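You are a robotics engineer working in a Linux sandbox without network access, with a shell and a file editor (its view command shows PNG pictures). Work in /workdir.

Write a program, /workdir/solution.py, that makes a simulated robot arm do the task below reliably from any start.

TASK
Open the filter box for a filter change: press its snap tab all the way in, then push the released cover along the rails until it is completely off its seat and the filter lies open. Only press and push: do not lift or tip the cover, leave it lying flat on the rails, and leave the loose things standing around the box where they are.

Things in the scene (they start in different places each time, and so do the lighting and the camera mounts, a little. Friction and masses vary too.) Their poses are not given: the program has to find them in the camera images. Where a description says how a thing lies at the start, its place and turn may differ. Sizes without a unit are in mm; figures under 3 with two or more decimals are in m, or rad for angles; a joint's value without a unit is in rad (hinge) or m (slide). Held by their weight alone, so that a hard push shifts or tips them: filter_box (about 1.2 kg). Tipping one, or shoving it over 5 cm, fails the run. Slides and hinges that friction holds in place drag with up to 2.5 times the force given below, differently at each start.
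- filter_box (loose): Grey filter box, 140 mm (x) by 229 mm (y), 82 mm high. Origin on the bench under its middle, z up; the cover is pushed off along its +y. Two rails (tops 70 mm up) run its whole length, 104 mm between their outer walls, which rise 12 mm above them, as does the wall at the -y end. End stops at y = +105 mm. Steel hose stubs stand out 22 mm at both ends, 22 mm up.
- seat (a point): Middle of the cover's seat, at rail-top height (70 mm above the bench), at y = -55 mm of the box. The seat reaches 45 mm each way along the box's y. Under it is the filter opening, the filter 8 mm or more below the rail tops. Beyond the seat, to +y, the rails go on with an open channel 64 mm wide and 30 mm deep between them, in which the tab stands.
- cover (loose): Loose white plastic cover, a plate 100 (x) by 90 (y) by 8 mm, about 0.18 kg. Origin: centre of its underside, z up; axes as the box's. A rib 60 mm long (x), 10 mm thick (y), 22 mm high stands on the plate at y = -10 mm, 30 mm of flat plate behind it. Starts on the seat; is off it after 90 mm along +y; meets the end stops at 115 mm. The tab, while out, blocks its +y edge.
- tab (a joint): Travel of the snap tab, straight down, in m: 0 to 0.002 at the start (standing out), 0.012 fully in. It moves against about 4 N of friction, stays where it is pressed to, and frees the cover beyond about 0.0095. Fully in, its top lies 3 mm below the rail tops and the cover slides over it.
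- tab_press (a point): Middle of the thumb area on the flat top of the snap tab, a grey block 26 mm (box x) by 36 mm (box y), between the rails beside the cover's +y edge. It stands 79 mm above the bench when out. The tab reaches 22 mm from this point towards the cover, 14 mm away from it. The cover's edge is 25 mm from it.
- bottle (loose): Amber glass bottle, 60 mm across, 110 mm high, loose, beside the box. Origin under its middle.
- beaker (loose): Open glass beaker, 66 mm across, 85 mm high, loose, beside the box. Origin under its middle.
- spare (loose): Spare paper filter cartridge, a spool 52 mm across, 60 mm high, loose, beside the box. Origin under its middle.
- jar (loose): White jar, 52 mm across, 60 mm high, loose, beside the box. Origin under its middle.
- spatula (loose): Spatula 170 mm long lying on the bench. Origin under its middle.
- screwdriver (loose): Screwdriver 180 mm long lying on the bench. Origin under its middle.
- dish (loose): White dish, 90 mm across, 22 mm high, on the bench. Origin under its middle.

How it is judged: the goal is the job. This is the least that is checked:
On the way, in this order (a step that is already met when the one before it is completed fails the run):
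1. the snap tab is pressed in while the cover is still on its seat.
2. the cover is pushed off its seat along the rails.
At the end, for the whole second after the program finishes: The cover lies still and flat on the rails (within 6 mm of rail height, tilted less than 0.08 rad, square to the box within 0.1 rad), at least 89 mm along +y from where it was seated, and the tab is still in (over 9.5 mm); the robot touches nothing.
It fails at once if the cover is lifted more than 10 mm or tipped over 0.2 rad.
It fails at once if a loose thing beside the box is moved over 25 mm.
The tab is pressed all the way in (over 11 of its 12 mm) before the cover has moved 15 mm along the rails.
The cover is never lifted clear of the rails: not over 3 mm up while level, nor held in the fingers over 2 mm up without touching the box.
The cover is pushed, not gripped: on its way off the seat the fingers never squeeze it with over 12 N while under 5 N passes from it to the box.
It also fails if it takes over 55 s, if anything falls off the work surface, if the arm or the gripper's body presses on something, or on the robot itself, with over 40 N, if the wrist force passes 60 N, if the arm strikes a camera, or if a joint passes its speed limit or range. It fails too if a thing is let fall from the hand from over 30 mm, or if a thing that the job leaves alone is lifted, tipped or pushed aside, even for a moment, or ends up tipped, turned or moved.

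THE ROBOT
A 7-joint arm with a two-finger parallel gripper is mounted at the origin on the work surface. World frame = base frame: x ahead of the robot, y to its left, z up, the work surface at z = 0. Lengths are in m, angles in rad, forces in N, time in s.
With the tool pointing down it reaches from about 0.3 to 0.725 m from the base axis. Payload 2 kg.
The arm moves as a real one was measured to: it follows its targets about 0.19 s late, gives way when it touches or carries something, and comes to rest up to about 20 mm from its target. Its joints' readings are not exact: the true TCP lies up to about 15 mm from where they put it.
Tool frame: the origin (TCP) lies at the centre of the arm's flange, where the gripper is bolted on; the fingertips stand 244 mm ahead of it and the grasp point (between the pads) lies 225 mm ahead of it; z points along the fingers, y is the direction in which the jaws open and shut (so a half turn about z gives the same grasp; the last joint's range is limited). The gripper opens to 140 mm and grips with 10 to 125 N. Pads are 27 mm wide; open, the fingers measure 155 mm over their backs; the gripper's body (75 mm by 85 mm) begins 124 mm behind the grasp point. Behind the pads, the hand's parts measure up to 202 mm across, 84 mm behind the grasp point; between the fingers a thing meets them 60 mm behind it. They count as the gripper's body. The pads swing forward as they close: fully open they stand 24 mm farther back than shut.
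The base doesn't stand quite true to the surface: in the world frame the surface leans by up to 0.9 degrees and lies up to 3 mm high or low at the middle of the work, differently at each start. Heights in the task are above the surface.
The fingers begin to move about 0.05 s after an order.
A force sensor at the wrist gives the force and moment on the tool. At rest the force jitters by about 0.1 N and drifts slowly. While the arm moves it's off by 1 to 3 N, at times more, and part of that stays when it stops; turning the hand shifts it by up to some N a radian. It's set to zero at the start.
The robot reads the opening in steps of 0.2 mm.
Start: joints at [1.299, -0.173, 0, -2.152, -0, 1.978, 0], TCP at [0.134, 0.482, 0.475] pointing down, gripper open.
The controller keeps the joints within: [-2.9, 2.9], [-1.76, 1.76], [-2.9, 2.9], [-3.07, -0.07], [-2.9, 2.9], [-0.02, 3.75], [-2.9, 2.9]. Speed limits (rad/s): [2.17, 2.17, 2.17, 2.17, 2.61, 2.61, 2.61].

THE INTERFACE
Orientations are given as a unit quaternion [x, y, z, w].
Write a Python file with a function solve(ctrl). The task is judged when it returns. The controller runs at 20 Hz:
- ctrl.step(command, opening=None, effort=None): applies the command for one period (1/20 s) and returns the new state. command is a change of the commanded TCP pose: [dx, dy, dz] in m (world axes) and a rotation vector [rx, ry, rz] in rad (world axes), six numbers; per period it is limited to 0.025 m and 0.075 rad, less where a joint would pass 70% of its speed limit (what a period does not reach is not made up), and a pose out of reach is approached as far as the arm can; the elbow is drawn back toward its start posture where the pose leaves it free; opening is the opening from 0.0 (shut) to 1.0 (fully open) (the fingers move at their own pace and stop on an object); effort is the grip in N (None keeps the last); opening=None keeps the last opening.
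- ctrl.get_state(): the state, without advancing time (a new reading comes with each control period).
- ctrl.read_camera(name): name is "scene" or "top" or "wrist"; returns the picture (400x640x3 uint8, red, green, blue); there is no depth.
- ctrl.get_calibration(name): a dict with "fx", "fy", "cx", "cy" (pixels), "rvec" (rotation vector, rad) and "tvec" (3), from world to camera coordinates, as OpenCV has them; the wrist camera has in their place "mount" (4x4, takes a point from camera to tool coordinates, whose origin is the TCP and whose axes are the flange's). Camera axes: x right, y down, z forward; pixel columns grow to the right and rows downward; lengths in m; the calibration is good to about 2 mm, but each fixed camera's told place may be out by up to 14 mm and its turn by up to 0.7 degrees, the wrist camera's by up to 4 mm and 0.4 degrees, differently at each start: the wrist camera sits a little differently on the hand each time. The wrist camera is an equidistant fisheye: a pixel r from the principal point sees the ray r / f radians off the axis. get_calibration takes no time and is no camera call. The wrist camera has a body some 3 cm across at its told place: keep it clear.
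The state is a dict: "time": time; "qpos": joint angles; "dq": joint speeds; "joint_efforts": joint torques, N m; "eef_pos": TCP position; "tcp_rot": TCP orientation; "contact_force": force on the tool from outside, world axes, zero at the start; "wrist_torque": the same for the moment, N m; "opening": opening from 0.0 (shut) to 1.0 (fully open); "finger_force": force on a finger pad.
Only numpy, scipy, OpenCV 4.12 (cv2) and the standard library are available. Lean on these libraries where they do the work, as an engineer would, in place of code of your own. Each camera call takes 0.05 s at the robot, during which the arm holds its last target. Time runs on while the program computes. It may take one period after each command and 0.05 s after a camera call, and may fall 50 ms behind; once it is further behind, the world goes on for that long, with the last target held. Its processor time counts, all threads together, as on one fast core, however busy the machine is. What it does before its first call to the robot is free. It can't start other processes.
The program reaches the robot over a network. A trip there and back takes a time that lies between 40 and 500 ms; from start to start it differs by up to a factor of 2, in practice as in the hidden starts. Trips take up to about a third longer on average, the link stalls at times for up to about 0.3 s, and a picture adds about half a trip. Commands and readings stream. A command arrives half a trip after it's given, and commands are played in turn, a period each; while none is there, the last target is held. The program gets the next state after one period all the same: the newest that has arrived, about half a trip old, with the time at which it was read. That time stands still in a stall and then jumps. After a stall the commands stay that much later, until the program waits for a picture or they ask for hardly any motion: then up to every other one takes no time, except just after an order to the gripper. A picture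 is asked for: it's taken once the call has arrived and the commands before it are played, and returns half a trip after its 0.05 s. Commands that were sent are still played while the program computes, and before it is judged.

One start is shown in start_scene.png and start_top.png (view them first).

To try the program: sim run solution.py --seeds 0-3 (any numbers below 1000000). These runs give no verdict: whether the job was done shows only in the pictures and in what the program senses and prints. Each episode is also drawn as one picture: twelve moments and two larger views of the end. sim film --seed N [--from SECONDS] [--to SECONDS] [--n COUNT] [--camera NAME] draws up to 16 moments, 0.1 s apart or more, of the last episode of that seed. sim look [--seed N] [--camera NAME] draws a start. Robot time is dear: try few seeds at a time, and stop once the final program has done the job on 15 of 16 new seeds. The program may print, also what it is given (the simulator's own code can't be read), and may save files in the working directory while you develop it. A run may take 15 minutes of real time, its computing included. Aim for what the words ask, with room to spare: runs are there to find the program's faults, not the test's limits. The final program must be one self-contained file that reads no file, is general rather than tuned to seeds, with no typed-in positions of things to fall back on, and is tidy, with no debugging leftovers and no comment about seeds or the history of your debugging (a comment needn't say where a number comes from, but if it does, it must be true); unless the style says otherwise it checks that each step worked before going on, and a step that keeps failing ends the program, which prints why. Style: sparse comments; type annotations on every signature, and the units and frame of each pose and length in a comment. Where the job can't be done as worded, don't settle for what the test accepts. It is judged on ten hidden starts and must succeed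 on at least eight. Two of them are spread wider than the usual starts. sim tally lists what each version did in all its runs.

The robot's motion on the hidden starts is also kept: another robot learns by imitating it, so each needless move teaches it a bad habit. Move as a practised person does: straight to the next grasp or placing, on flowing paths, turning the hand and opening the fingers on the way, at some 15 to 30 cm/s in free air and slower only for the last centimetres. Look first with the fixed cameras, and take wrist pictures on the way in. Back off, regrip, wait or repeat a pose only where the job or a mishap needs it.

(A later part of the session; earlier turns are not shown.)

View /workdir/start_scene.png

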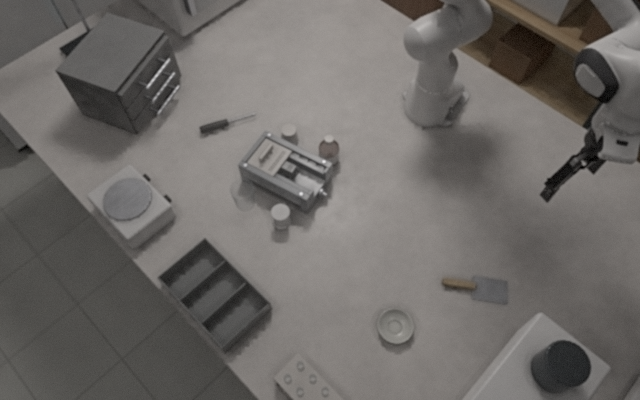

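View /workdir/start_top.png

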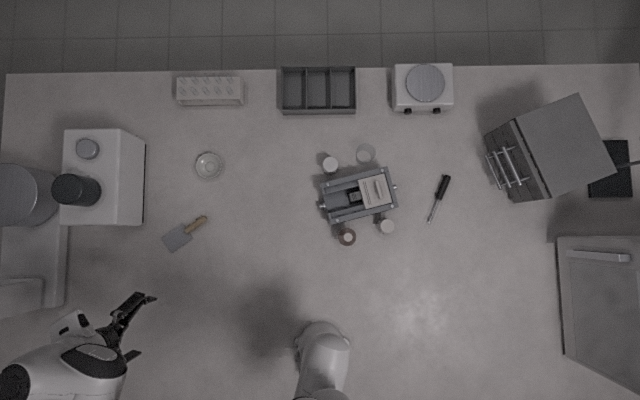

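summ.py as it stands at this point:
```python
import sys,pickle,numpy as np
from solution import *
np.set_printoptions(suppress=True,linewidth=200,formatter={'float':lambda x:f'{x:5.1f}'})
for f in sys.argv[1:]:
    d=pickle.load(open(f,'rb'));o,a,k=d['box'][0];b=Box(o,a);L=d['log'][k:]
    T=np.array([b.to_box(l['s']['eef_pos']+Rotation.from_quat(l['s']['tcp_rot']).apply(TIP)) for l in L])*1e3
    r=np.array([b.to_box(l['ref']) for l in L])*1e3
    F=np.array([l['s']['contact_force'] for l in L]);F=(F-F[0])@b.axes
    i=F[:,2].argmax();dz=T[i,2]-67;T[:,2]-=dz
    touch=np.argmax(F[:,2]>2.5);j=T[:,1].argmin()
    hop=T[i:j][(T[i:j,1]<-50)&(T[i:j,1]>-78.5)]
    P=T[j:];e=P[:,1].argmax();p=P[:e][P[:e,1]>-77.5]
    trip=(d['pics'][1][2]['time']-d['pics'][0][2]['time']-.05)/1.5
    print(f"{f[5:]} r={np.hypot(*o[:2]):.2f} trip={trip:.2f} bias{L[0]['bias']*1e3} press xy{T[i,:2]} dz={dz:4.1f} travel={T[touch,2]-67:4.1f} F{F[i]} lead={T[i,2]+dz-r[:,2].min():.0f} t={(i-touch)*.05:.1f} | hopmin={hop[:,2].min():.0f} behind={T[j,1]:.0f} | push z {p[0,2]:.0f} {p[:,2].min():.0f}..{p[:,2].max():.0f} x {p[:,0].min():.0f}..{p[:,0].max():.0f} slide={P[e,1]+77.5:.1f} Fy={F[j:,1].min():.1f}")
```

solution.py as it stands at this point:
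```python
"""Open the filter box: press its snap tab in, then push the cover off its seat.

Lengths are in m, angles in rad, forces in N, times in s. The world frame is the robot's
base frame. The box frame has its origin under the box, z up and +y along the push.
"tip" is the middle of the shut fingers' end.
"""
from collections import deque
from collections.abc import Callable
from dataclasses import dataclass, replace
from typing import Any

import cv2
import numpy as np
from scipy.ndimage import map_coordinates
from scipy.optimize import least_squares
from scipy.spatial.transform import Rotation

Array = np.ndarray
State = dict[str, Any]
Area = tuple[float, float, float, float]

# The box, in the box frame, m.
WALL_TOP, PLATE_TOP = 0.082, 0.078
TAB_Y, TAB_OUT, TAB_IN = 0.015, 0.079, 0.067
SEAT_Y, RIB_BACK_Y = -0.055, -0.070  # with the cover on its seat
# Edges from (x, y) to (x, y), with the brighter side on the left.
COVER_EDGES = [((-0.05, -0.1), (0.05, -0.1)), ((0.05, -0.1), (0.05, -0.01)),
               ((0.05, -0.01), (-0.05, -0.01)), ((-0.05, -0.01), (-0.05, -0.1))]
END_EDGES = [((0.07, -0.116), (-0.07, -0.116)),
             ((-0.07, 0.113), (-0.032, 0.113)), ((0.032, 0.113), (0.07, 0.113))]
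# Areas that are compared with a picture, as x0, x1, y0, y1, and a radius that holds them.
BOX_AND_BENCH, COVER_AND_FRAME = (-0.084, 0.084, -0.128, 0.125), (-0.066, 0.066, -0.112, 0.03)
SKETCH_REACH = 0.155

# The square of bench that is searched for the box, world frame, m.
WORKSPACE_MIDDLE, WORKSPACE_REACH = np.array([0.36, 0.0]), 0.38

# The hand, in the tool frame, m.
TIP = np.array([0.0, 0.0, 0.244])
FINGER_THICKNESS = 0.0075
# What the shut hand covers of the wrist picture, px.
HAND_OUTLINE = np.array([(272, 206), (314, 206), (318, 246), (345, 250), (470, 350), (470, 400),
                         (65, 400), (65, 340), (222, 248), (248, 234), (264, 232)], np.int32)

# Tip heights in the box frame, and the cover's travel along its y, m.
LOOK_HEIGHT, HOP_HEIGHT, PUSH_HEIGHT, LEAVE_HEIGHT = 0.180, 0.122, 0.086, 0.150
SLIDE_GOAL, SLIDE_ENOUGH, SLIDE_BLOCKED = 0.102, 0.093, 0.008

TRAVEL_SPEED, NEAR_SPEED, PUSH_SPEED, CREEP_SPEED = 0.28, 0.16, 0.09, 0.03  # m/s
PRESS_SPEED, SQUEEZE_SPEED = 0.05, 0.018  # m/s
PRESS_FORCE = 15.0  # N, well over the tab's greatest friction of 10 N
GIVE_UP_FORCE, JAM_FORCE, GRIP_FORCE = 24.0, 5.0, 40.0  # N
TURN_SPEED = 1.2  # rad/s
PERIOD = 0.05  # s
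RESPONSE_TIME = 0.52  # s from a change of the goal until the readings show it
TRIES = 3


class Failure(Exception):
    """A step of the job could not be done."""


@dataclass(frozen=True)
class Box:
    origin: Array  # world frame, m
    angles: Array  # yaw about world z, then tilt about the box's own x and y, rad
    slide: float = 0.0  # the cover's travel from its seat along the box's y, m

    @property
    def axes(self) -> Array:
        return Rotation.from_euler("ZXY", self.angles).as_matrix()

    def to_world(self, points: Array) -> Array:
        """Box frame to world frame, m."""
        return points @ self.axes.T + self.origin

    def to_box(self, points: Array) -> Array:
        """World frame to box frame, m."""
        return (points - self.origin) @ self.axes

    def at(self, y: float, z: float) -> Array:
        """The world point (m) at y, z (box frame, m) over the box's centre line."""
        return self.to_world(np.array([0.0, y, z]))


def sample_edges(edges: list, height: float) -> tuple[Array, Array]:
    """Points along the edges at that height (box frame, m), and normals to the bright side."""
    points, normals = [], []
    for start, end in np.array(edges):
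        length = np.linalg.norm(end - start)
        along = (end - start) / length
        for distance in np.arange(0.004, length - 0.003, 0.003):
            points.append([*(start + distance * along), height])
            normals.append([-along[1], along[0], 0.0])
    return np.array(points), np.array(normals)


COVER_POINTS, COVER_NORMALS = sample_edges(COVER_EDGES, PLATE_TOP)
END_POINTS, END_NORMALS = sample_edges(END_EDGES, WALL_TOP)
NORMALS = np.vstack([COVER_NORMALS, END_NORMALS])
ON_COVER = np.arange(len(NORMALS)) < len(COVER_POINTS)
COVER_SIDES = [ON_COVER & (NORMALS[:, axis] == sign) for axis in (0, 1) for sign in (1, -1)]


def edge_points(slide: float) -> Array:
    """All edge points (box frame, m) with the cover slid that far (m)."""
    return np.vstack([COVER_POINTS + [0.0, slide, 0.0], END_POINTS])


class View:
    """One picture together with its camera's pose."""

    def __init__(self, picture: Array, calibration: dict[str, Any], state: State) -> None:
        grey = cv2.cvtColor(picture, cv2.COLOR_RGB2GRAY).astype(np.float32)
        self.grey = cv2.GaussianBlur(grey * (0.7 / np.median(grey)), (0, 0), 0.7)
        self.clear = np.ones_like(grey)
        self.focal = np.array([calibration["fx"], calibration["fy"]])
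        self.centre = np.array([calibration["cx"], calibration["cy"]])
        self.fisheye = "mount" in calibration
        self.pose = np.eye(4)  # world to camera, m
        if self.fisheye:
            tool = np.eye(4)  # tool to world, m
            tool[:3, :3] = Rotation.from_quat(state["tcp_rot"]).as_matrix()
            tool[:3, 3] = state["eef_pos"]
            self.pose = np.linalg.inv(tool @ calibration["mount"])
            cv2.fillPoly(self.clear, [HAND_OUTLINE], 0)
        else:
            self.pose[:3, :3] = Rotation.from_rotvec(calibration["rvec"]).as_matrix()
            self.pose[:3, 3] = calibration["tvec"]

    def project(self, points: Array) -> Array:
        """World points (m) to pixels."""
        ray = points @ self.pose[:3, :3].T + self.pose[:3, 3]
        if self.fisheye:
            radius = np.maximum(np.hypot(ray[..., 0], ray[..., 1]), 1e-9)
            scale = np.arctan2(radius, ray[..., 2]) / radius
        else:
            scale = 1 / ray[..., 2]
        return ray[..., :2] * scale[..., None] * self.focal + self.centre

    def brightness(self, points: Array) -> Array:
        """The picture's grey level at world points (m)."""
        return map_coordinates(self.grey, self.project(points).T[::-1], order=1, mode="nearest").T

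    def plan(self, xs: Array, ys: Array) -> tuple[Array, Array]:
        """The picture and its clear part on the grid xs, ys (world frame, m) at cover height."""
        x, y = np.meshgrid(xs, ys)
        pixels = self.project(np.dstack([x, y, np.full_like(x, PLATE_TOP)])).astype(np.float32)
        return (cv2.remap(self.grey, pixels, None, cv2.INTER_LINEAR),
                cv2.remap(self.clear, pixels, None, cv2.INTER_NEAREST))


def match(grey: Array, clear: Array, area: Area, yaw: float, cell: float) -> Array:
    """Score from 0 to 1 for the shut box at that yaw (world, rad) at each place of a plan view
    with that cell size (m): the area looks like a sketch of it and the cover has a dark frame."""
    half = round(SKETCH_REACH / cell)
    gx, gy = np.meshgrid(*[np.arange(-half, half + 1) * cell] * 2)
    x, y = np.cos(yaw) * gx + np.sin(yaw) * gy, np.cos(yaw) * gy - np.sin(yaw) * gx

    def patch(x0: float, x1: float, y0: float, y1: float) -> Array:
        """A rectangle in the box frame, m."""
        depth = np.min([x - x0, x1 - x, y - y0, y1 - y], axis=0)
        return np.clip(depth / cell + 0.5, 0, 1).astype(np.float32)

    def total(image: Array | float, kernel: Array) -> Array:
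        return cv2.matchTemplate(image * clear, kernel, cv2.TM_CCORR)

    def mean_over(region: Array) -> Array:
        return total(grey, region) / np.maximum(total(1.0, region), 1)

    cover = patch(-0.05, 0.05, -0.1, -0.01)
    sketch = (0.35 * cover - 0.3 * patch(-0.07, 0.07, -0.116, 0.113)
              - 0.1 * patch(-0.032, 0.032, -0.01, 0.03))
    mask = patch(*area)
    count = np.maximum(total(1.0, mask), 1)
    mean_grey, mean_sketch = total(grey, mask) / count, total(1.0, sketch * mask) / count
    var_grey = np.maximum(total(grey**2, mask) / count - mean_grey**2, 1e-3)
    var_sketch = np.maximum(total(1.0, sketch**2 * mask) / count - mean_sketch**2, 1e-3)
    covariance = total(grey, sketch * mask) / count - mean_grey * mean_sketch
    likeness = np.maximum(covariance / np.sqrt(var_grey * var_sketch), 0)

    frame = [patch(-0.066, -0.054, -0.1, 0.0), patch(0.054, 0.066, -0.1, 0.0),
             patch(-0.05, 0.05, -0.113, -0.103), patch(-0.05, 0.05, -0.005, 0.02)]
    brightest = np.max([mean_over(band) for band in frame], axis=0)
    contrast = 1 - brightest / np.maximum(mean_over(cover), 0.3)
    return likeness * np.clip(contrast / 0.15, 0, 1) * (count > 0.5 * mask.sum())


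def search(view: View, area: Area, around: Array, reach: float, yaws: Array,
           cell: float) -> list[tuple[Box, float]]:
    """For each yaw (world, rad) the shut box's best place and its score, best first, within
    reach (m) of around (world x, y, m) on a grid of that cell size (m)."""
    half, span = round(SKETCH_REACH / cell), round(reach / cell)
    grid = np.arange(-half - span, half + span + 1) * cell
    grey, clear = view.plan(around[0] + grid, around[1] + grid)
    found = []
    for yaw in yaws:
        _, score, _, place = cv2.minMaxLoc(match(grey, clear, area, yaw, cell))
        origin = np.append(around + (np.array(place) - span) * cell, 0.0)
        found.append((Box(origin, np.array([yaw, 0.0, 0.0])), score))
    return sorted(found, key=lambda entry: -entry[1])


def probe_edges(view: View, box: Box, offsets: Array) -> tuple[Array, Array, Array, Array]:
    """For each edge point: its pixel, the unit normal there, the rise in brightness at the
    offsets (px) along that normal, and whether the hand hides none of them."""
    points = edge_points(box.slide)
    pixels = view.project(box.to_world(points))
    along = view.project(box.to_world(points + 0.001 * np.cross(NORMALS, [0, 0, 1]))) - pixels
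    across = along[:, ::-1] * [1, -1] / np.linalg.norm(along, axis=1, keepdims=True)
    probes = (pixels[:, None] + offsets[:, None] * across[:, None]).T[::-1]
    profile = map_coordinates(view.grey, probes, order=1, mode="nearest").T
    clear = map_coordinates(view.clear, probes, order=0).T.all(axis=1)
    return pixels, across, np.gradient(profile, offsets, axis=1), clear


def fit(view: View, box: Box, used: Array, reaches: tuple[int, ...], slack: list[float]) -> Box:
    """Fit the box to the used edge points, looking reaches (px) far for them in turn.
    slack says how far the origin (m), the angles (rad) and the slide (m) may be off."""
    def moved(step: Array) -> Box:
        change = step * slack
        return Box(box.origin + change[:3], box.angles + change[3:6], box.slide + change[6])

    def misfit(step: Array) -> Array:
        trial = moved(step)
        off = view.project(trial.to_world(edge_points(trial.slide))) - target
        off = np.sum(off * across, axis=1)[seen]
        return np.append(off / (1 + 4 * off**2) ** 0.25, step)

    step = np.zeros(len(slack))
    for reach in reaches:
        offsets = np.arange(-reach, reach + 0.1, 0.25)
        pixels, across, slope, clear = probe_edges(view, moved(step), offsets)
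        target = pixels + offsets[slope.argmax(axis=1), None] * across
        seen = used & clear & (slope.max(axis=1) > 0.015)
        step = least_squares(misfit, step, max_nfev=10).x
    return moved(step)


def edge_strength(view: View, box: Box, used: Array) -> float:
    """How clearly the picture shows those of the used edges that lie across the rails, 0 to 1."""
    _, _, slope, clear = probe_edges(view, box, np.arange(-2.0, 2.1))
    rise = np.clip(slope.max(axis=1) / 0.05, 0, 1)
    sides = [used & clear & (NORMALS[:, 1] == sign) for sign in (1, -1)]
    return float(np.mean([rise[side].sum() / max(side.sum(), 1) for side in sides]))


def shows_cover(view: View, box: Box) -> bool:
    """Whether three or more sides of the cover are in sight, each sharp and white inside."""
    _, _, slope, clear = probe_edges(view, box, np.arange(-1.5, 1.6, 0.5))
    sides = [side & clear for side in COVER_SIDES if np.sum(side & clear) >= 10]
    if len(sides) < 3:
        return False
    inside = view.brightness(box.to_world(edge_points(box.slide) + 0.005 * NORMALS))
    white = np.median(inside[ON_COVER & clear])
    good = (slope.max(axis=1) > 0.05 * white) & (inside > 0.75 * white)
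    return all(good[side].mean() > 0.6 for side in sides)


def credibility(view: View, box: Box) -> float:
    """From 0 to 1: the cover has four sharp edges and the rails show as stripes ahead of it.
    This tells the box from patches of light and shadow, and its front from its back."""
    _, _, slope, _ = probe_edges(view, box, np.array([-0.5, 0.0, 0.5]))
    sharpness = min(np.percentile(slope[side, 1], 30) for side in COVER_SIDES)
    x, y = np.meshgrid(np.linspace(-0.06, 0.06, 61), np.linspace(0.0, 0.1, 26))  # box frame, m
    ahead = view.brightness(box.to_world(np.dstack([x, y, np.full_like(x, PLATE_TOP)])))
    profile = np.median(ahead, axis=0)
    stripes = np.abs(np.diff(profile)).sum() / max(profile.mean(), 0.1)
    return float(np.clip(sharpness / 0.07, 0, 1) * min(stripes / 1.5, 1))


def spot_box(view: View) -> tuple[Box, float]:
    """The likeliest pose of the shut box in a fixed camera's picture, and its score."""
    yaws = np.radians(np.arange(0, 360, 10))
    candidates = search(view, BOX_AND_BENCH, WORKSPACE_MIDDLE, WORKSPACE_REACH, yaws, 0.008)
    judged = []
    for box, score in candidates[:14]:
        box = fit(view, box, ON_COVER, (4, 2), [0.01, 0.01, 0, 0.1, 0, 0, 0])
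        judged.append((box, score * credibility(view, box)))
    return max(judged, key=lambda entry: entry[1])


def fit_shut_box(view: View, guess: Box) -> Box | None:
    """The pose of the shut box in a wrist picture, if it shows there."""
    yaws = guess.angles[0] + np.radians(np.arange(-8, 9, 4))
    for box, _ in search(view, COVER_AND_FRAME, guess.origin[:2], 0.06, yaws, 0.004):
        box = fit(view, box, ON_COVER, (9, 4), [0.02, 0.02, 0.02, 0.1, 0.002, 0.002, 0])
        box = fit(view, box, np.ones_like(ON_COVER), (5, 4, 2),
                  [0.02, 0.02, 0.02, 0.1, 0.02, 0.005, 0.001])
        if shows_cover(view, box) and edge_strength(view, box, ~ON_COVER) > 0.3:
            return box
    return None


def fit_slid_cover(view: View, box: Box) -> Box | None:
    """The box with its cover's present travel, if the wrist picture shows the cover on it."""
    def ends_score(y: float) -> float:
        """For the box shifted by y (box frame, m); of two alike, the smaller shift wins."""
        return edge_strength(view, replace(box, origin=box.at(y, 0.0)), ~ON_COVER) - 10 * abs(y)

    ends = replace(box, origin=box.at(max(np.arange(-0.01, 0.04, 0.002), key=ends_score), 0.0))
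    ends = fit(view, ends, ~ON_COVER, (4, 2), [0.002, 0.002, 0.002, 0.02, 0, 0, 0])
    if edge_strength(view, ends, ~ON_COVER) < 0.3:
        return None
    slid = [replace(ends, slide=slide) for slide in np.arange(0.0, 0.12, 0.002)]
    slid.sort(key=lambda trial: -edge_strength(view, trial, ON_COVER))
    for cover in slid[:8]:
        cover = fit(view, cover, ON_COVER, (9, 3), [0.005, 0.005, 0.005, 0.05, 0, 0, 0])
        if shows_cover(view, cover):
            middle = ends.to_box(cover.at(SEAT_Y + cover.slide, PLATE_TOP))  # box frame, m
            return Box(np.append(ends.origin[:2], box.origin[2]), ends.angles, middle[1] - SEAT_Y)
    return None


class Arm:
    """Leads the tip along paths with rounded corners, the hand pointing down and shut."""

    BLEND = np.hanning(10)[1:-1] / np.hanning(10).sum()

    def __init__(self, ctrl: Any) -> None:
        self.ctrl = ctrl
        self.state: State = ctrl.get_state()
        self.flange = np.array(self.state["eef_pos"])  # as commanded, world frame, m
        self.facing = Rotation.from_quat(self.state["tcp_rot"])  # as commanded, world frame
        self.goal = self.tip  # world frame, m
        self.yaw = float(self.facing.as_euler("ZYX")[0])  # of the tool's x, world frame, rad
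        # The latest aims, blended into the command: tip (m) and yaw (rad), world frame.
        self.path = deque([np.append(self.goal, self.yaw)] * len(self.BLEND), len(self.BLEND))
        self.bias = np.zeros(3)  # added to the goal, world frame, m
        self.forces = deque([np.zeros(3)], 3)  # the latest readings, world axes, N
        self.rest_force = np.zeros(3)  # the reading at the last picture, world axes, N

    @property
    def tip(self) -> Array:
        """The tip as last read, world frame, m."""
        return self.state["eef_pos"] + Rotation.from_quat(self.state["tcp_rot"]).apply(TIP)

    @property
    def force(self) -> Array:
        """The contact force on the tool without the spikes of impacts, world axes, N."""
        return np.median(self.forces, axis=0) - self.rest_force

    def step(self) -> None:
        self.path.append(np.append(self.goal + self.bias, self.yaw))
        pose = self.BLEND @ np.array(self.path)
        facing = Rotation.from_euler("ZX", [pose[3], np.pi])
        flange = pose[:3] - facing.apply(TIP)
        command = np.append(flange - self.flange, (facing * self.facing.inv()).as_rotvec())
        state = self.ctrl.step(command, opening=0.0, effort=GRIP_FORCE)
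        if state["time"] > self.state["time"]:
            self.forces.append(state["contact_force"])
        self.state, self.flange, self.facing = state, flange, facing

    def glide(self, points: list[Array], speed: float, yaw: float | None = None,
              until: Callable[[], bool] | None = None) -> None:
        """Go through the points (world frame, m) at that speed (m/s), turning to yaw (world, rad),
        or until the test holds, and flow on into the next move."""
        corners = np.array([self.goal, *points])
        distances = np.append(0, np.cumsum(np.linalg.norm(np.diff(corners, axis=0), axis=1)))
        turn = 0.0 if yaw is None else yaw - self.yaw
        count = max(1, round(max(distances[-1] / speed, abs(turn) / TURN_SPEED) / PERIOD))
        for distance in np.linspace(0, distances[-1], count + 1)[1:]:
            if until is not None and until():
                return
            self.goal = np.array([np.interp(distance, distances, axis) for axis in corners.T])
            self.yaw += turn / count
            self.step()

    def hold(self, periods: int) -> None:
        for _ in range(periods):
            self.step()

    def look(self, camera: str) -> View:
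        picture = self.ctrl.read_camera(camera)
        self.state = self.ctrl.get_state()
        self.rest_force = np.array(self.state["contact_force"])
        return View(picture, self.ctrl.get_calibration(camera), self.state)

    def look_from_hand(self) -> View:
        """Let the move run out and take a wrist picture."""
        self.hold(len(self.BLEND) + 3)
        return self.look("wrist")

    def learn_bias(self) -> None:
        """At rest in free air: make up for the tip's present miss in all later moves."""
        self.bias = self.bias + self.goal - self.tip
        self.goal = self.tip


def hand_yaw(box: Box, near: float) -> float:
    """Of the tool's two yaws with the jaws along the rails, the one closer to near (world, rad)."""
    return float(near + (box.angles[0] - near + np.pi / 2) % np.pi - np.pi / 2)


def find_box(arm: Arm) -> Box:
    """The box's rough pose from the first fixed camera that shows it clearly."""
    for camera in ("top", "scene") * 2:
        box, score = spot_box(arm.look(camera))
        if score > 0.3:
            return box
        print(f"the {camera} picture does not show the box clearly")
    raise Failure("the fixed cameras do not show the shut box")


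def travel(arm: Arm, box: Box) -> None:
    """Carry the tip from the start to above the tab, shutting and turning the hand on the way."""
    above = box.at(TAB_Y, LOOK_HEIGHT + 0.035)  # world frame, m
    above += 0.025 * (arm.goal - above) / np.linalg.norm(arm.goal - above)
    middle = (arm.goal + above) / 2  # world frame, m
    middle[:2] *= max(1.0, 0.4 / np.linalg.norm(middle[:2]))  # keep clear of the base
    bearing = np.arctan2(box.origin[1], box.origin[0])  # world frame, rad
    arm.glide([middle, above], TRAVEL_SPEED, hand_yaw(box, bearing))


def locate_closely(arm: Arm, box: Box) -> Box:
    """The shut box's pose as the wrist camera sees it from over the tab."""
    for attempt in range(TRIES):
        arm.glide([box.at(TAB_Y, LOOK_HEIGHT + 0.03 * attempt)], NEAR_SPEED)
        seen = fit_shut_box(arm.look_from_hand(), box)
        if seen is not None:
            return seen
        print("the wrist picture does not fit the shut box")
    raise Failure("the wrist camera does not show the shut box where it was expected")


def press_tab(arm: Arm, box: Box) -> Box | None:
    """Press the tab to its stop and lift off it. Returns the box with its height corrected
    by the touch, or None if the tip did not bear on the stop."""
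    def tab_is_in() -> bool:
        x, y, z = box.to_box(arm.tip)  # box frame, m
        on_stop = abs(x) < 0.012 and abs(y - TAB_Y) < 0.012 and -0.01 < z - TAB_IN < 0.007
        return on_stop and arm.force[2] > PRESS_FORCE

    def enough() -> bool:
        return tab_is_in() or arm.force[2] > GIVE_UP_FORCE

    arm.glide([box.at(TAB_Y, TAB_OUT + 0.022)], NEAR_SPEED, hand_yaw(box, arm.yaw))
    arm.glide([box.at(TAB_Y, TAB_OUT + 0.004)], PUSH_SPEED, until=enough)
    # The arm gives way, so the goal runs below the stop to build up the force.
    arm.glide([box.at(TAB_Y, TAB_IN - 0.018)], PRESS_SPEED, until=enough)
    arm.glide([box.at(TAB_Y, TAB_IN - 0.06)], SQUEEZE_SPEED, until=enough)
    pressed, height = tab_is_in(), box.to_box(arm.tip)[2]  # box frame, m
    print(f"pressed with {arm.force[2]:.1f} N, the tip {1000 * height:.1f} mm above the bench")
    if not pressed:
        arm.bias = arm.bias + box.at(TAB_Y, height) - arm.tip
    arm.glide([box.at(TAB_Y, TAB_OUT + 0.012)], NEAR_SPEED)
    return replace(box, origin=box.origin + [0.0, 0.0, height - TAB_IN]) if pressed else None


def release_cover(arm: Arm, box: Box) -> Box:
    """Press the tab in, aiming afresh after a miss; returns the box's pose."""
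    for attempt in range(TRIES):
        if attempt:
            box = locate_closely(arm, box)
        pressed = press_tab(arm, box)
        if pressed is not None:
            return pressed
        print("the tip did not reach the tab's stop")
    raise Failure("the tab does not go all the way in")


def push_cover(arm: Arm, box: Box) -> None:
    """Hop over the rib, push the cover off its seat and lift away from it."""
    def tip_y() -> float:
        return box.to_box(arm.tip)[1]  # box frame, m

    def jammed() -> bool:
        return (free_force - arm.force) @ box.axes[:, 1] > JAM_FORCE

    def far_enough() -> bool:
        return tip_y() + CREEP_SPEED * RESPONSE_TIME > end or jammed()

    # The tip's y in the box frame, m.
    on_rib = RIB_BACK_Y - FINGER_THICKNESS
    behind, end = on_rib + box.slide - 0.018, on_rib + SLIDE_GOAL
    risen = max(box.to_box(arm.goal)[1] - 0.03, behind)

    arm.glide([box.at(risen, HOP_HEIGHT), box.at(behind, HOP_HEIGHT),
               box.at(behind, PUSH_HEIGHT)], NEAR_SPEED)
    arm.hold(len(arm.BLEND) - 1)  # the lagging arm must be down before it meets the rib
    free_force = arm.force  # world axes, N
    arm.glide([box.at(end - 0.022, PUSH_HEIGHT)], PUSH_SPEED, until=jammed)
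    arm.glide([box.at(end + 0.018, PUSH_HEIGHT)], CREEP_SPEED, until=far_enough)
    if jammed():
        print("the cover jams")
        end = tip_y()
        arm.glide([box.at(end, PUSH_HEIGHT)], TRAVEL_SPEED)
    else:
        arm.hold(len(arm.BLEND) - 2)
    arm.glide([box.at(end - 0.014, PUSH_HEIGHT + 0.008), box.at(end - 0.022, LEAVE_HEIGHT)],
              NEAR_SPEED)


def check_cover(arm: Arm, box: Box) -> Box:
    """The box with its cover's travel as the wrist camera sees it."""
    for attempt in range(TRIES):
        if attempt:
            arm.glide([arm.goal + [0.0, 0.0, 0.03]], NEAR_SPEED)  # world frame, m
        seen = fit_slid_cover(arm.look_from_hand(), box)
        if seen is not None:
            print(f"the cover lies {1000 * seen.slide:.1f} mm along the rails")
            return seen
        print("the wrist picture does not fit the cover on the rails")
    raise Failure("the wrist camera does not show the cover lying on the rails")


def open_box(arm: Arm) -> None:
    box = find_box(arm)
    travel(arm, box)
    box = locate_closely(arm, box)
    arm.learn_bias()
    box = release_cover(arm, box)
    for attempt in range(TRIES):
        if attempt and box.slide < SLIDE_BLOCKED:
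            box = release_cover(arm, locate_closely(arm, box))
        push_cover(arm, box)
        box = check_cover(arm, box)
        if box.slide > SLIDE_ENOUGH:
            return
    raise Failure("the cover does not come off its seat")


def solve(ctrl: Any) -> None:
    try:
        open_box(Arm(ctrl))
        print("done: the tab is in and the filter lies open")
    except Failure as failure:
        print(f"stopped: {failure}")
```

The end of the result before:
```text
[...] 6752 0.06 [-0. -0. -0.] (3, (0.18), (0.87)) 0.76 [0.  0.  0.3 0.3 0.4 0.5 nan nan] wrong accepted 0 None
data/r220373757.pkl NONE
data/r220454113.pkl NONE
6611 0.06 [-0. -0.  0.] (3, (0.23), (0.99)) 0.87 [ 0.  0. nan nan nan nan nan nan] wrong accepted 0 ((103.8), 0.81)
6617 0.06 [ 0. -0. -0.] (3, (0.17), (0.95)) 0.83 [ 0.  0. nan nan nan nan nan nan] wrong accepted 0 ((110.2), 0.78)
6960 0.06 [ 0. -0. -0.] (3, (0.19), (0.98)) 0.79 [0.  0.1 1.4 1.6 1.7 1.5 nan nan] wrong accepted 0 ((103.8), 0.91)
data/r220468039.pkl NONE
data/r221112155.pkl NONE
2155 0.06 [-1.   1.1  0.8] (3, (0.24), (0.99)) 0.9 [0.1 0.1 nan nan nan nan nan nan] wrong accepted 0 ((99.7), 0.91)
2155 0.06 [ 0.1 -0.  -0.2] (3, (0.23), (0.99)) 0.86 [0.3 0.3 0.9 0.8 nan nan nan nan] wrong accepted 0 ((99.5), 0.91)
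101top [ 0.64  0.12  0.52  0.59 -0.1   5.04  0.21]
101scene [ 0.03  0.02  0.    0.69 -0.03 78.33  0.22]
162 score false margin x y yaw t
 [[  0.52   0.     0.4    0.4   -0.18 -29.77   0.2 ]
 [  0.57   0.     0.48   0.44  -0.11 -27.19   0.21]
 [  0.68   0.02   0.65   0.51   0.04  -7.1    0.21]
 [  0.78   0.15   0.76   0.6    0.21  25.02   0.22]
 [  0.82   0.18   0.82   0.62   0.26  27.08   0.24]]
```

```bash
cd /workdir; python3 - <<'E'
s=open('solution.py').read()
def rep(a,b):
    global s
    assert s.count(a)==1,a
    s=s.replace(a,b)
rep("box.at(TAB_Y, LOOK_HEIGHT + 0.035)","box.at(LOOK_Y, LOOK_HEIGHT + 0.035)")
rep("box.at(TAB_Y, LOOK_HEIGHT + 0.03 * attempt)","box.at(LOOK_Y, LOOK_HEIGHT + 0.03 * attempt)")
rep("# Tip heights in the box frame, and the cover's travel along its y, m.\n","# Places of the tip in the box frame, and the cover's travel along its y, m.\nLOOK_Y = 0.050  # short of the tab, so that the fingers do not hide the cover\n")
rep("np.sum(side & clear) >= 10","np.sum(side & clear) >= 6")
rep("from the start to above the tab,","from the start to above the box,")
rep("as the wrist camera sees it from over the tab.","as the wrist camera sees it on the way down to the tab.")
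open('solution.py','w').write(s)
E
sed -i 's/>=10\]/>=6]/' t14.py; sed -i "s/trip=(d.*/trip=(d['pics'][-1][2]['time']-d['log'][-1]['s']['time']-.05)\/1.5/" summ.py; python3 t14.py data/r*.pkl | sed 's/np.float[0-9]*//g' | cut -c1-140
cat solution.py wrap.txt > dev.py; (sim run dev.py --seeds 1005; sim run dev.py --seeds 20-23) | grep -v drawn| tee out.txt; python3 summ.py $(grep -o 'data/r.*pkl' out.txt);python3 t14.py $(grep -o 'data/r.*pkl' out.txt)| sed 's/np.float[0-9]*//g'; python3 - $(grep -o 'data/r.*pkl' out.txt) <<'E'
import sys,pickle
from solution import *
out=[]
for f in sys.argv[1:]:
    d=pickle.load(open(f,'rb'));o,a,k=d['box'][0];b=Box(o,a);W=[p for p in d['pics'] if p[0]=='wrist'];row=[]
    for j,p in enumerate((W[0],W[-1])):
        v=View(p[1],d['cal']['wrist'],p[2]);bb=fit_slid_cover(v,b) if j else b
        g=cv2.resize(p[1][...,::-1],None,fx=1.5,fy=1.5)
        for q in v.project(bb.to_world(edge_points(bb.slide))):cv2.circle(g,tuple((q*1.5+.25).round().astype(int)),1,(0,0,255),-1)
        row.append(g[170:450,150:660])
    out.append(np.hstack(row))
cv2.imwrite('z.png',np.vstack(out))
E
```

View /workdir/z.png

```text
8181 0.06 [ 0. -0.  0.] (4, (0.19), (0.83)) 0.78 [0.  0.  0.6 0.5 nan nan nan nan] wrong accepted 0 ((105.5), 0.79)
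8084 0.06 [-0. -0.  0.] (4, (0.19), (0.83)) 0.86 [0.  0.  0.4 0.3 0.4 0.4 0.2 0.2] wrong accepted 0 ((100.5), 0.77)
data/r220218250.pkl NONE
8702 0.06 [-0.  -0.   0.1] (3, (0.2), (0.97)) 0.73 [ 0.  0. nan nan nan nan nan nan] wrong accepted 0 ((102.4), 0.75)
9039 0.06 [ 0.1 -0.  -0. ] (3, (0.19), (0.95)) 0.73 [0.  0.1 0.2 0.2 0.3 0.5 nan nan] wrong accepted 0 ((108.3), 0.71)
4164 0.06 [0.  0.  0.1] (3, (0.2), (0.98)) 1.0 [0.  0.1 nan nan nan nan nan nan] wrong accepted 0 ((99.3), 1.0)
4500 0.06 [ 0.   0.  -0.1] (3, (0.19), (0.99)) 0.8 [0.  0.  0.2 0.3 nan nan nan nan] wrong accepted 0 ((103.3), 0.75)
4501 0.06 [ 0.  0. -0.] (3, (0.26), (0.97)) 1.0 [ 0.  0. nan nan nan nan nan nan] wrong accepted 1 ((97.0), 1.0)
5462 0.06 [0. 0. 0.] (3, (0.26), (1.0)) 0.92 [0.  0.  0.2 0.2 nan nan nan nan] wrong accepted 0 ((105.3), 0.91)
6752 0.06 [-0. -0. -0.] (4, (0.18), (0.87)) 0.76 [0.1 0.  0.3 0.2 0.4 0.5 0.8 0.8] wrong accepted 0 None
3757 0.06 [ 9.3 24.2 -0.5] (3, (0.21), (0.99)) 1.0 [0.  0.2 nan nan nan nan nan nan] wrong accepted 0 ((90.0), 1.0)
4113 0.06 [ 9.3 24.2 -0.5] (3, (0.21), (0.99)) 1.0 [0.2 0.1 nan nan nan nan nan nan] wrong accepted 0 ((97.2), 1.0)
6611 0.06 [-0. -0.  0.] (3, (0.23), (0.99)) 0.87 [0.1 0.1 0.4 0.4 nan nan nan nan] wrong accepted 0 ((103.8), 0.81)
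6617 0.06 [ 0. -0. -0.] (3, (0.17), (0.95)) 0.83 [0.1 0.  0.2 0.2 0.5 0.5 nan nan] wrong accepted 0 ((110.2), 0.78)
6960 0.06 [ 0. -0. -0.] (3, (0.19), (0.98)) 0.79 [0.  0.1 1.3 1.2 1.7 1.6 1.5 1.5] wrong accepted 0 ((103.8), 0.91)
data/r220468039.pkl NONE
data/r221112155.pkl NONE
2155 0.06 [-1.   1.1  0.8] (3, (0.24), (0.99)) 0.9 [0.1 0.3 0.3 0.1 nan nan nan nan] wrong accepted 0 ((99.7), 0.91)
2155 0.06 [ 0.1 -0.  -0.2] (3, (0.23), (0.99)) 0.86 [0.2 0.3 0.8 0.9 1.8 1.9 nan nan] wrong accepted 0 ((99.5), 0.91)
seed 1005: ran (11.54 s, 0.42 s of it while the program computed)
  peaks (forces smoothed over 0.04 s; joint_speed as a share of its limit): {'wrist_N': 19.77, 'joint_speed': 0.18}
  printed:
    pressed with 15.3 N, the tip 66.1 mm above the bench
    the cover lies 99.6 mm along the rails
    done: the tab is in and the filter lies open
    /workdir/data/r221344377.pkl
1 run
seed 20: ran (12.62 s, 0.45 s of it while the program computed)
  peaks (forces smoothed over 0.04 s; joint_speed as a share of its limit): {'wrist_N': 18.29, 'joint_speed': 0.28}
  printed:
    pressed with 15.2 N, the tip 63.7 mm above the bench
    the cover lies 100.6 mm along the rails
    done: the tab is in and the filter lies open
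    /workdir/data/r221354522.pkl
seed 21: ran (12.06 s, 0.44 s of it while the program computed)
  peaks (forces smoothed over 0.04 s; joint_speed as a share of its limit): {'wrist_N': 19.92, 'joint_speed': 0.21}
  printed:
    pressed with 15.6 N, the tip 68.0 mm above the bench
    the cover lies 102.7 mm along the rails
    done: the tab is in and the filter lies open
    /workdir/data/r221354104.pkl
seed 22: ran (13.01 s, 0.45 s of it while the program computed)
  peaks (forces smoothed over 0.04 s; joint_speed as a share of its limit): {'wrist_N': 22.9, 'joint_speed': 0.24}
  printed:
    pressed with 17.3 N, the tip 69.6 mm above the bench
    the cover lies 108.1 mm along the rails
    done: the tab is in and the filter lies open
    /workdir/data/r221354539.pkl
seed 23: ran (12.43 s, 0.44 s of it while the program computed)
  peaks (forces smoothed over 0.04 s; joint_speed as a share of its limit): {'wrist_N': 18.29, 'joint_speed': 0.21}
  printed:
    pressed with 15.1 N, the tip 65.3 mm above the bench
    the cover lies 108.5 mm along the rails
    done: the tab is in and the filter lies open
    /workdir/data/r221354182.pkl
4 run
r221344377.pkl r=0.52 trip=0.11 bias[  5.9   5.1   5.0] press xy[  5.3  16.7] dz=-1.0 travel=10.2 F[ -4.6  -2.6  19.0] lead=30 t=1.1 | hopmin=119 behind=-90 | push z 91 90..92 x -0..2 slide=100.4 Fy=-1.2
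r221354522.pkl r=0.62 trip=0.09 bias[  8.5   0.6   5.8] press xy[  5.2  14.4] dz=-3.3 travel=11.0 F[ -5.0  -1.5  17.6] lead=30 t=1.2 | hopmin=125 behind=-94 | push z 87 86..87 x 6..12 slide=99.0 Fy=-2.4
r221354104.pkl r=0.47 trip=0.09 bias[  7.1   5.3   5.3] press xy[  3.1  19.3] dz= 1.0 travel=10.9 F[ -4.4  -3.2  22.4] lead=34 t=0.6 | hopmin=116 behind=-86 | push z 92 90..92 x -3..3 slide=101.0 Fy=-1.3
r221354539.pkl r=0.60 trip=0.23 bias[  8.5   2.4   5.7] press xy[  1.6  15.0] dz= 2.5 travel=12.3 F[ -7.3  -1.5  21.9] lead=36 t=1.4 | hopmin=125 behind=-93 | push z 87 86..87 x 6..11 slide=107.0 Fy=-1.6
r221354182.pkl r=0.49 trip=0.14 bias[  7.6   4.0   5.2] press xy[  4.4  18.6] dz=-1.7 travel=10.4 F[ -4.6  -3.4  17.3] lead=30 t=1.2 | hopmin=121 behind=-87 | push z 92 90..92 x -1..3 slide=106.7 Fy=-1.9
4377 0.06 [-0. -0.  0.] (3, (0.21), (0.99)) 0.95 [0.  0.1 0.1 0.  0.1 0.1 nan nan] wrong accepted 0 ((99.6), 0.89)
4522 0.06 [0. 0. 0.] (4, (0.2), (0.97)) 0.76 [0.  0.4 3.8 3.9 3.7 3.7 3.5 3.5] wrong accepted 0 ((100.5), 0.88)
4104 0.06 [-0. -0.  0.] (4, (0.17), (0.99)) 0.99 [0.  0.  0.2 0.3 0.1 0.1 0.3 0.3] wrong accepted 0 ((102.6), 0.83)
4539 0.06 [ 0.  0. -0.] (4, (0.2), (0.99)) 0.93 [0.  0.  0.5 0.5 0.5 0.4 0.5 0.6] wrong accepted 0 ((108.1), 0.97)
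4182 0.06 [-0.  0. -0.] (4, (0.21), (1.0)) 0.97 [0.1 0.1 0.4 0.4 1.  1.1 0.8 0.7] wrong accepted 0 ((108.3), 1.0)
```

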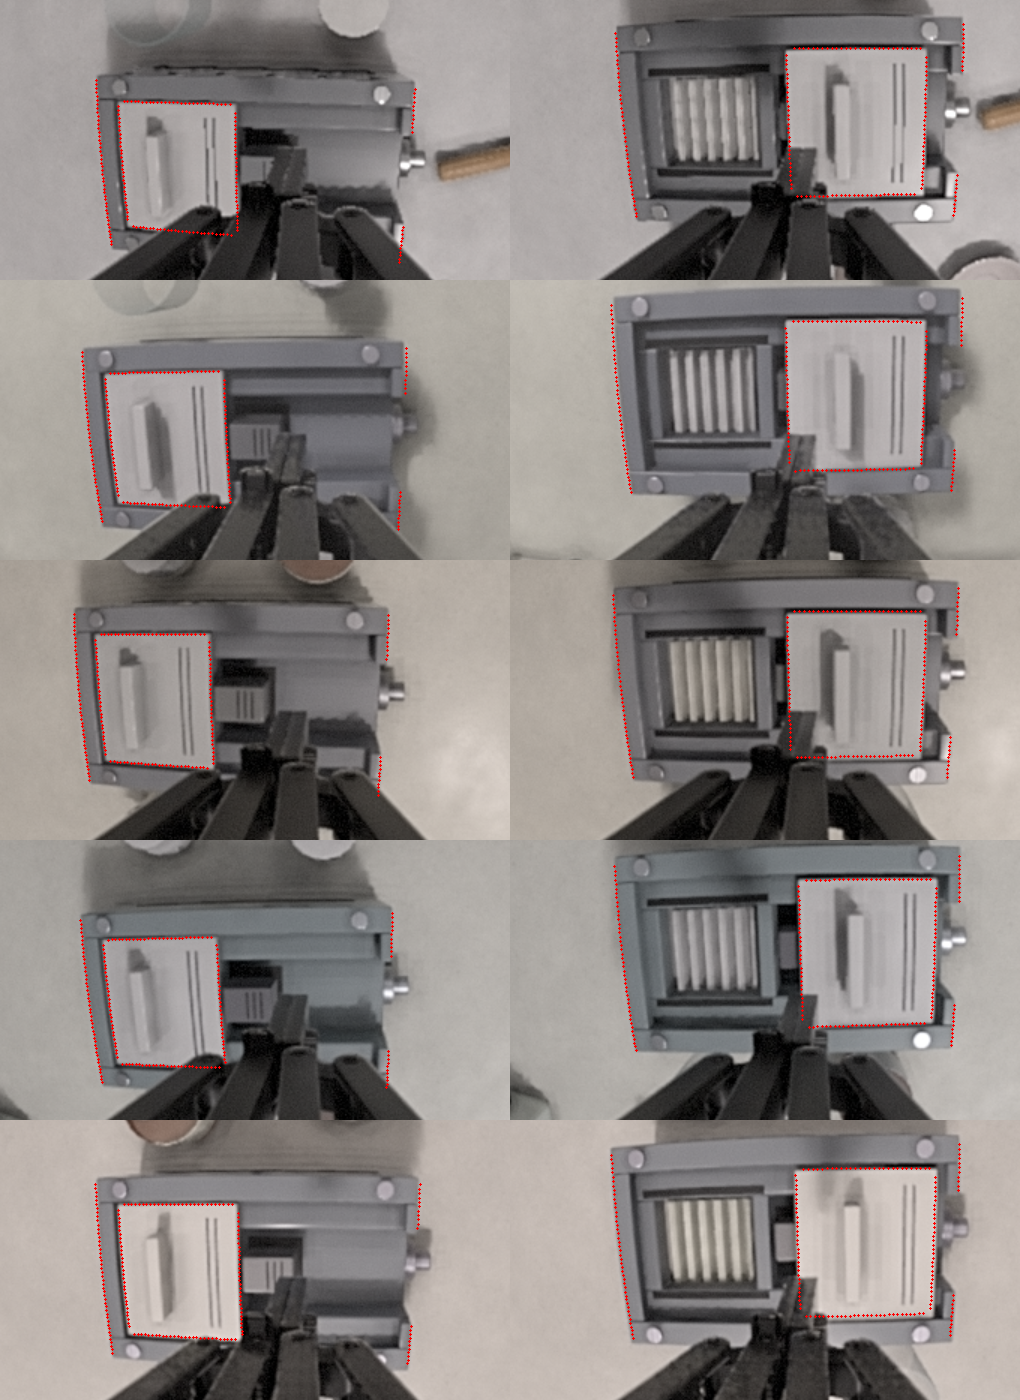

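```bash
cd /workdir; python3 - <<'E'
import pickle
from solution import *
d=pickle.load(open('data/r220304501.pkl','rb'));o,a,k=d['box'][0];b=Box(o,a);p=d['pics'][2];v=View(p[1],d['cal']['wrist'],p[2])
for dx in(-.022,-.012,.012,.022):
    w=fit(v,replace(b,origin=b.to_world(np.array([dx,0,0]))),np.ones_like(ON_COVER),(5,4,2),[0.02, 0.02, 0.02, 0.1, 0.02, 0.005, 0.001])
    _,_,s,c=probe_edges(v,w,np.arange(-1.5,1.6,.5))
    print(dx,shows_cover(v,w),(b.to_box(w.at(TAB_Y,.079))*1e3).round(1),np.degrees(w.angles-b.angles).round(1),[int((x&c).sum()) for x in COVER_SIDES])
E
```

```text
-0.022 False [-22.8  15.2  78.3] [ 0.  -0.6 -0. ] [28, 6, 31, 16]
-0.012 False [-15.7  15.3  78.5] [ 0.  -0.5 -0.1] [28, 2, 31, 14]
0.012 False [12.4 15.3 79. ] [-0.  -0.4 -0. ] [28, 0, 25, 4]
0.022 False [24.8 14.9 79.2] [-0.   0.1  0. ] [28, 0, 21, 0]
```

```bash
cd /workdir; python3 - <<'E'
import pickle,glob
from solution import *
n=0
for f in sorted(glob.glob('data/r*.pkl')):
  d=pickle.load(open(f,'rb'));o,a,k=d['box'][0];p=[p for p in d['pics'] if p[0]=='wrist'][0];v=View(p[1],d['cal']['wrist'],p[2])
  b=fit_shut_box(v,spot_box(View(d['pics'][0][1],d['cal']['top'],None))[0])
  if b is None: continue
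  for dx in np.arange(-.03,.031,.004):
    w=fit(v,replace(b,origin=b.to_world(np.array([dx,0,0]))),np.ones_like(ON_COVER),(5,4,2),[0.02, 0.02, 0.02, 0.1, 0.02, 0.005, 0.001]);n+=1
    e=b.to_box(w.at(TAB_Y,.079))-[0,TAB_Y,.079]
    _,_,s,c=probe_edges(v,w,np.arange(-1.5,1.6,.5))
    if shows_cover(v,w) and np.linalg.norm(e)>.004:print(f,round(dx,3),(e*1e3).round(1),np.degrees(w.angles-b.angles).round(1),[int((x&c).sum()) for x in COVER_SIDES])
print(n)
E
```

```text
data/r220304501.pkl -0.022 [-22.8   0.3  -0.9] [ 0.1 -0.7 -0. ] [28, 5, 31, 16]
data/r220304501.pkl -0.018 [-22.8   0.4  -0.9] [ 0.1 -0.7 -0.1] [28, 5, 31, 16]
304
```

```bash
cd /workdir; python3 - <<'E'
import pickle,glob
from solution import *
np.set_printoptions(suppress=True,precision=2,linewidth=200)
def q(v,b):
    _,_,s,c=probe_edges(v,b,np.arange(-1.5,1.6,.5));P=edge_points(b.slide)
    i=v.brightness(b.to_world(P+.005*NORMALS));o=v.brightness(b.to_world(P-.008*NORMALS));w=np.median(i[ON_COVER&c])
    return np.array([np.percentile(i[x&c],40)/w if (x&c).sum()>=6 else np.nan for x in COVER_SIDES]),round(float(np.median(o[ON_COVER&c])/w),2)
for f in sorted(glob.glob('data/r*.pkl')):
  d=pickle.load(open(f,'rb'));o,a,k=d['box'][0];W=[p for p in d['pics'] if p[0]=='wrist'];p=W[0];v=View(p[1],d['cal']['wrist'],p[2])
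  b=fit_shut_box(v,spot_box(View(d['pics'][0][1],d['cal']['top'],None))[0])
  if b is None: continue
  v2=View(W[-1][1],d['cal']['wrist'],W[-1][2]);c=fit_slid_cover(v2,b)
  print(f[-8:-4],*q(v,b),'wrong',*q(v,replace(b,origin=b.to_world(np.array([-.0225,0,0])))),'slid',*(q(v2,fit(v2,c,ON_COVER,(9,3),[.005,.005,.005,.05,0,0,0])) if c else []))
E
```

```text
8181 [1.02 0.83 0.99 1.04] 0.74 wrong [0.82 0.99 1.05 1.08] 0.79 slid [1.   0.96 1.   1.  ] 0.7
8084 [1.01 0.83 0.99 1.01] 0.67 wrong [0.76 0.96 1.08 1.08] 0.76 slid [1.   0.95 1.01 1.  ] 0.66
8702 [0.97  nan 1.   1.04] 0.68 wrong [0.63 1.09 1.12 0.96] 0.76 slid [0.98 0.99 0.98 1.03] 0.68
9039 [1.01  nan 0.95 1.03] 0.71 wrong [0.94 0.92 1.24 1.32] 0.92 slid [1.   0.96 0.98 1.01] 0.7
4164 [0.98  nan 0.99 1.03] 0.69 wrong [0.72 1.05 1.07 1.05] 0.73 slid [0.97 1.   0.98 1.03] 0.65
4500 [1.    nan 0.99 1.02] 0.64 wrong [0.79 1.09 1.23 1.19] 0.8 slid [0.99 0.97 1.   1.01] 0.56
4501 [1.03  nan 0.97 1.1 ] 0.67 wrong [0.82  nan 1.08 1.15] 0.76 slid [1.01 0.97 1.   1.  ] 0.66
5462 [1.    nan 1.   1.01] 0.67 wrong [0.74 1.07 1.09 1.07] 0.74 slid [0.95 1.   1.02 1.01] 0.62
6752 [1.01 0.89 0.87 1.02] 0.7 wrong [0.97 0.92 1.14 1.34] 0.98 slid
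3757 [1.01  nan 0.99 1.02] 0.7 wrong [0.84 1.12 1.16 0.9 ] 0.82 slid [0.99 1.   1.02 1.  ] 0.61
4113 [1.01  nan 0.99 1.02] 0.7 wrong [0.84 1.12 1.16 0.9 ] 0.82 slid [0.99 0.98 1.02 1.  ] 0.67
6611 [0.99  nan 1.02 0.99] 0.75 wrong [0.75 1.03 1.03 0.98] 0.78 slid [1.   0.97 1.02 0.98] 0.6
6617 [1.01  nan 0.95 1.03] 0.74 wrong [0.98 0.88 1.24 1.31] 0.95 slid [1.   0.95 1.   1.01] 0.76
6960 [0.98  nan 1.06 0.99] 0.73 wrong [0.72 0.93 1.06 1.  ] 0.76 slid [0.98 1.   1.04 0.96] 0.66
4377 [0.99  nan 0.99 1.02] 0.66 wrong [0.66 1.   1.02 1.05] 0.64 slid [0.99 1.04 0.97 1.04] 0.66
4104 [0.99 1.   0.99 1.03] 0.72 wrong [0.72 0.99 1.01 1.05] 0.69 slid [0.97 1.01 0.97 1.03] 0.72
4182 [1.   1.   1.   1.03] 0.7 wrong [0.71 0.98 1.01 1.04] 0.7 slid [0.95 0.99 0.99 1.02] 0.67
4522 [1.   0.97 1.   1.  ] 0.69 wrong [0.73 0.97 1.04 1.03] 0.73 slid [0.99 0.97 1.01 1.  ] 0.6
4539 [0.99 0.99 0.99 1.04] 0.72 wrong [0.72 0.98 1.01 1.06] 0.7 slid [0.98 1.   0.99 1.05] 0.72
```

```bash
cd /workdir; python3 - <<'E'
s=open('solution.py').read()
a=s.index('def shows_cover');b=s.index('def credibility')
s=s[:a]+'''def shows_cover(view: View, box: Box) -> bool:
    """Whether the cover's back, its front and one of its sides show sharp and white inside."""
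    _, _, slope, clear = probe_edges(view, box, np.arange(-1.5, 1.6, 0.5))
    if not np.any(ON_COVER & clear):
        return False
    inside = view.brightness(box.to_world(edge_points(box.slide) + 0.005 * NORMALS))
    white = np.percentile(inside[ON_COVER & clear], 75)
    good = clear & (slope.max(axis=1) > 0.05 * white) & (inside > 0.82 * white)
    left, right, back, front = (np.sum(side & good) > max(0.6 * np.sum(side & clear), 4)
                                for side in COVER_SIDES)
    return bool((left or right) and back and front)


'''+s[b:]
open('solution.py','w').write(s)
E
python3 t14.py data/r*.pkl | sed 's/np.float[0-9]*//g' | cut -c1-140; python3 - <<'E'
import pickle,glob
from solution import *
n=bad=0
for f in sorted(glob.glob('data/r*.pkl')):
  d=pickle.load(open(f,'rb'));p=[p for p in d['pics'] if p[0]=='wrist'][0];v=View(p[1],d['cal']['wrist'],p[2])
  b=fit_shut_box(v,spot_box(View(d['pics'][0][1],d['cal']['top'],None))[0])
  if b is None: continue
  for dx in np.arange(-.03,.031,.004):
    w=fit(v,replace(b,origin=b.to_world(np.array([dx,0,0]))),np.ones_like(ON_COVER),(5,4,2),[0.02, 0.02, 0.02, 0.1, 0.02, 0.005, 0.001]);n+=1
    bad+=shows_cover(v,w) and np.linalg.norm(b.to_box(w.at(TAB_Y,.079))-[0,TAB_Y,.079])>.004
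print(n,bad)
E
awk 'length>100' solution.py; python3 -m pyflakes solution.py 2>&1 | head -3
```

```text
8181 0.09 [ 0. -0.  0.] (4, (0.19), (0.83)) 0.78 [0.  0.  0.6 0.5 nan nan nan nan] wrong accepted 0 ((105.5), 0.79)
8084 0.08 [-0. -0.  0.] (4, (0.19), (0.83)) 0.86 [0.  0.  0.4 0.3 0.4 0.4 0.2 0.2] wrong accepted 0 ((100.5), 0.77)
8250 0.08 [-0. -0. -0.] (2, (0.18), (0.99)) 0.91 [ 0.  0. nan nan nan nan nan nan] wrong accepted 0 ((108.7), 0.96)
8702 0.09 [-0.  -0.   0.1] (3, (0.2), (0.97)) 0.73 [0.1 0.1 0.4 0.3 nan nan nan nan] wrong accepted 0 ((102.4), 0.75)
9039 0.07 [ 0.1 -0.  -0. ] (3, (0.19), (0.95)) 0.73 [0.  0.1 0.1 0.2 0.5 0.5 0.5 0.5] wrong accepted 0 ((108.3), 0.71)
4164 0.07 [0.  0.  0.1] (3, (0.2), (0.98)) 1.0 [0.1 0.  0.5 0.5 nan nan nan nan] wrong accepted 0 ((99.3), 1.0)
4500 0.08 [ 0.   0.  -0.1] (3, (0.19), (0.99)) 0.8 [0.1 0.1 0.2 0.2 nan nan nan nan] wrong accepted 0 ((103.3), 0.75)
4501 0.08 [ 0.  0. -0.] (3, (0.26), (0.97)) 1.0 [0.  0.1 0.2 0.2 nan nan nan nan] wrong accepted 0 ((97.0), 1.0)
5462 0.08 [0. 0. 0.] (3, (0.26), (1.0)) 0.92 [0.  0.  0.1 0.1 nan nan nan nan] wrong accepted 0 ((105.3), 0.91)
6752 0.08 [-0. -0. -0.] (4, (0.18), (0.87)) 0.76 [0.  0.2 0.2 0.2 0.4 0.5 0.7 0.7] wrong accepted 0 None
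3757 0.08 [ 9.3 24.2 -0.5] (3, (0.21), (0.99)) 1.0 [0.2 0.1 nan nan nan nan nan nan] wrong accepted 0 ((90.0), 1.0)
4113 0.08 [ 9.3 24.2 -0.5] (3, (0.21), (0.99)) 1.0 [ 0.  0. nan nan nan nan nan nan] wrong accepted 0 ((97.2), 1.0)
6611 0.08 [-0. -0.  0.] (3, (0.23), (0.99)) 0.87 [0.1 0.1 0.4 0.4 nan nan nan nan] wrong accepted 0 ((103.8), 0.81)
6617 0.07 [ 0. -0. -0.] (3, (0.17), (0.95)) 0.83 [0.1 0.  0.2 0.2 0.5 0.5 nan nan] wrong accepted 0 ((110.2), 0.78)
6960 0.07 [ 0. -0. -0.] (3, (0.19), (0.98)) 0.79 [0.  0.  1.3 1.4 1.7 1.7 1.5 1.5] wrong accepted 0 ((103.8), 0.91)
data/r220468039.pkl NONE
2155 0.08 [-0.4  1.3  0.4] (2, (0.23), (1.0)) 0.94 [0.1 0.  nan nan nan nan nan nan] wrong accepted 0 ((100.0), 0.9)
2155 0.08 [-1.   1.1  0.8] (3, (0.24), (0.99)) 0.9 [0.2 0.1 0.2 0.1 0.2 0.2 nan nan] wrong accepted 0 ((99.7), 0.91)
2155 0.09 [ 0.1 -0.  -0.2] (3, (0.23), (0.99)) 0.86 [0.  0.1 0.8 0.8 1.8 1.9 nan nan] wrong accepted 0 ((99.5), 0.91)
4377 0.08 [-0. -0.  0.] (3, (0.21), (0.99)) 0.95 [0.1 0.3 0.  0.  0.1 0.2 nan nan] wrong accepted 0 ((99.6), 0.89)
4104 0.08 [-0. -0.  0.] (4, (0.17), (0.99)) 0.99 [0.1 0.1 0.3 0.3 0.1 0.1 0.2 0.3] wrong accepted 0 ((102.6), 0.83)
4182 0.07 [-0.  0. -0.] (4, (0.21), (1.0)) 0.97 [0.  0.1 0.5 0.5 1.  1.  0.6 0.7] wrong accepted 0 ((108.3), 1.0)
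4522 0.09 [0. 0. 0.] (4, (0.2), (0.97)) 0.76 [0.1 0.  3.9 4.  3.7 3.7 3.6 3.6] wrong accepted 0 ((100.5), 0.88)
4539 0.08 [ 0.  0. -0.] (4, (0.2), (0.99)) 0.93 [0.  0.2 0.5 0.4 0.5 0.4 0.5 0.5] wrong accepted 0 ((108.1), 0.97)
336 0
```

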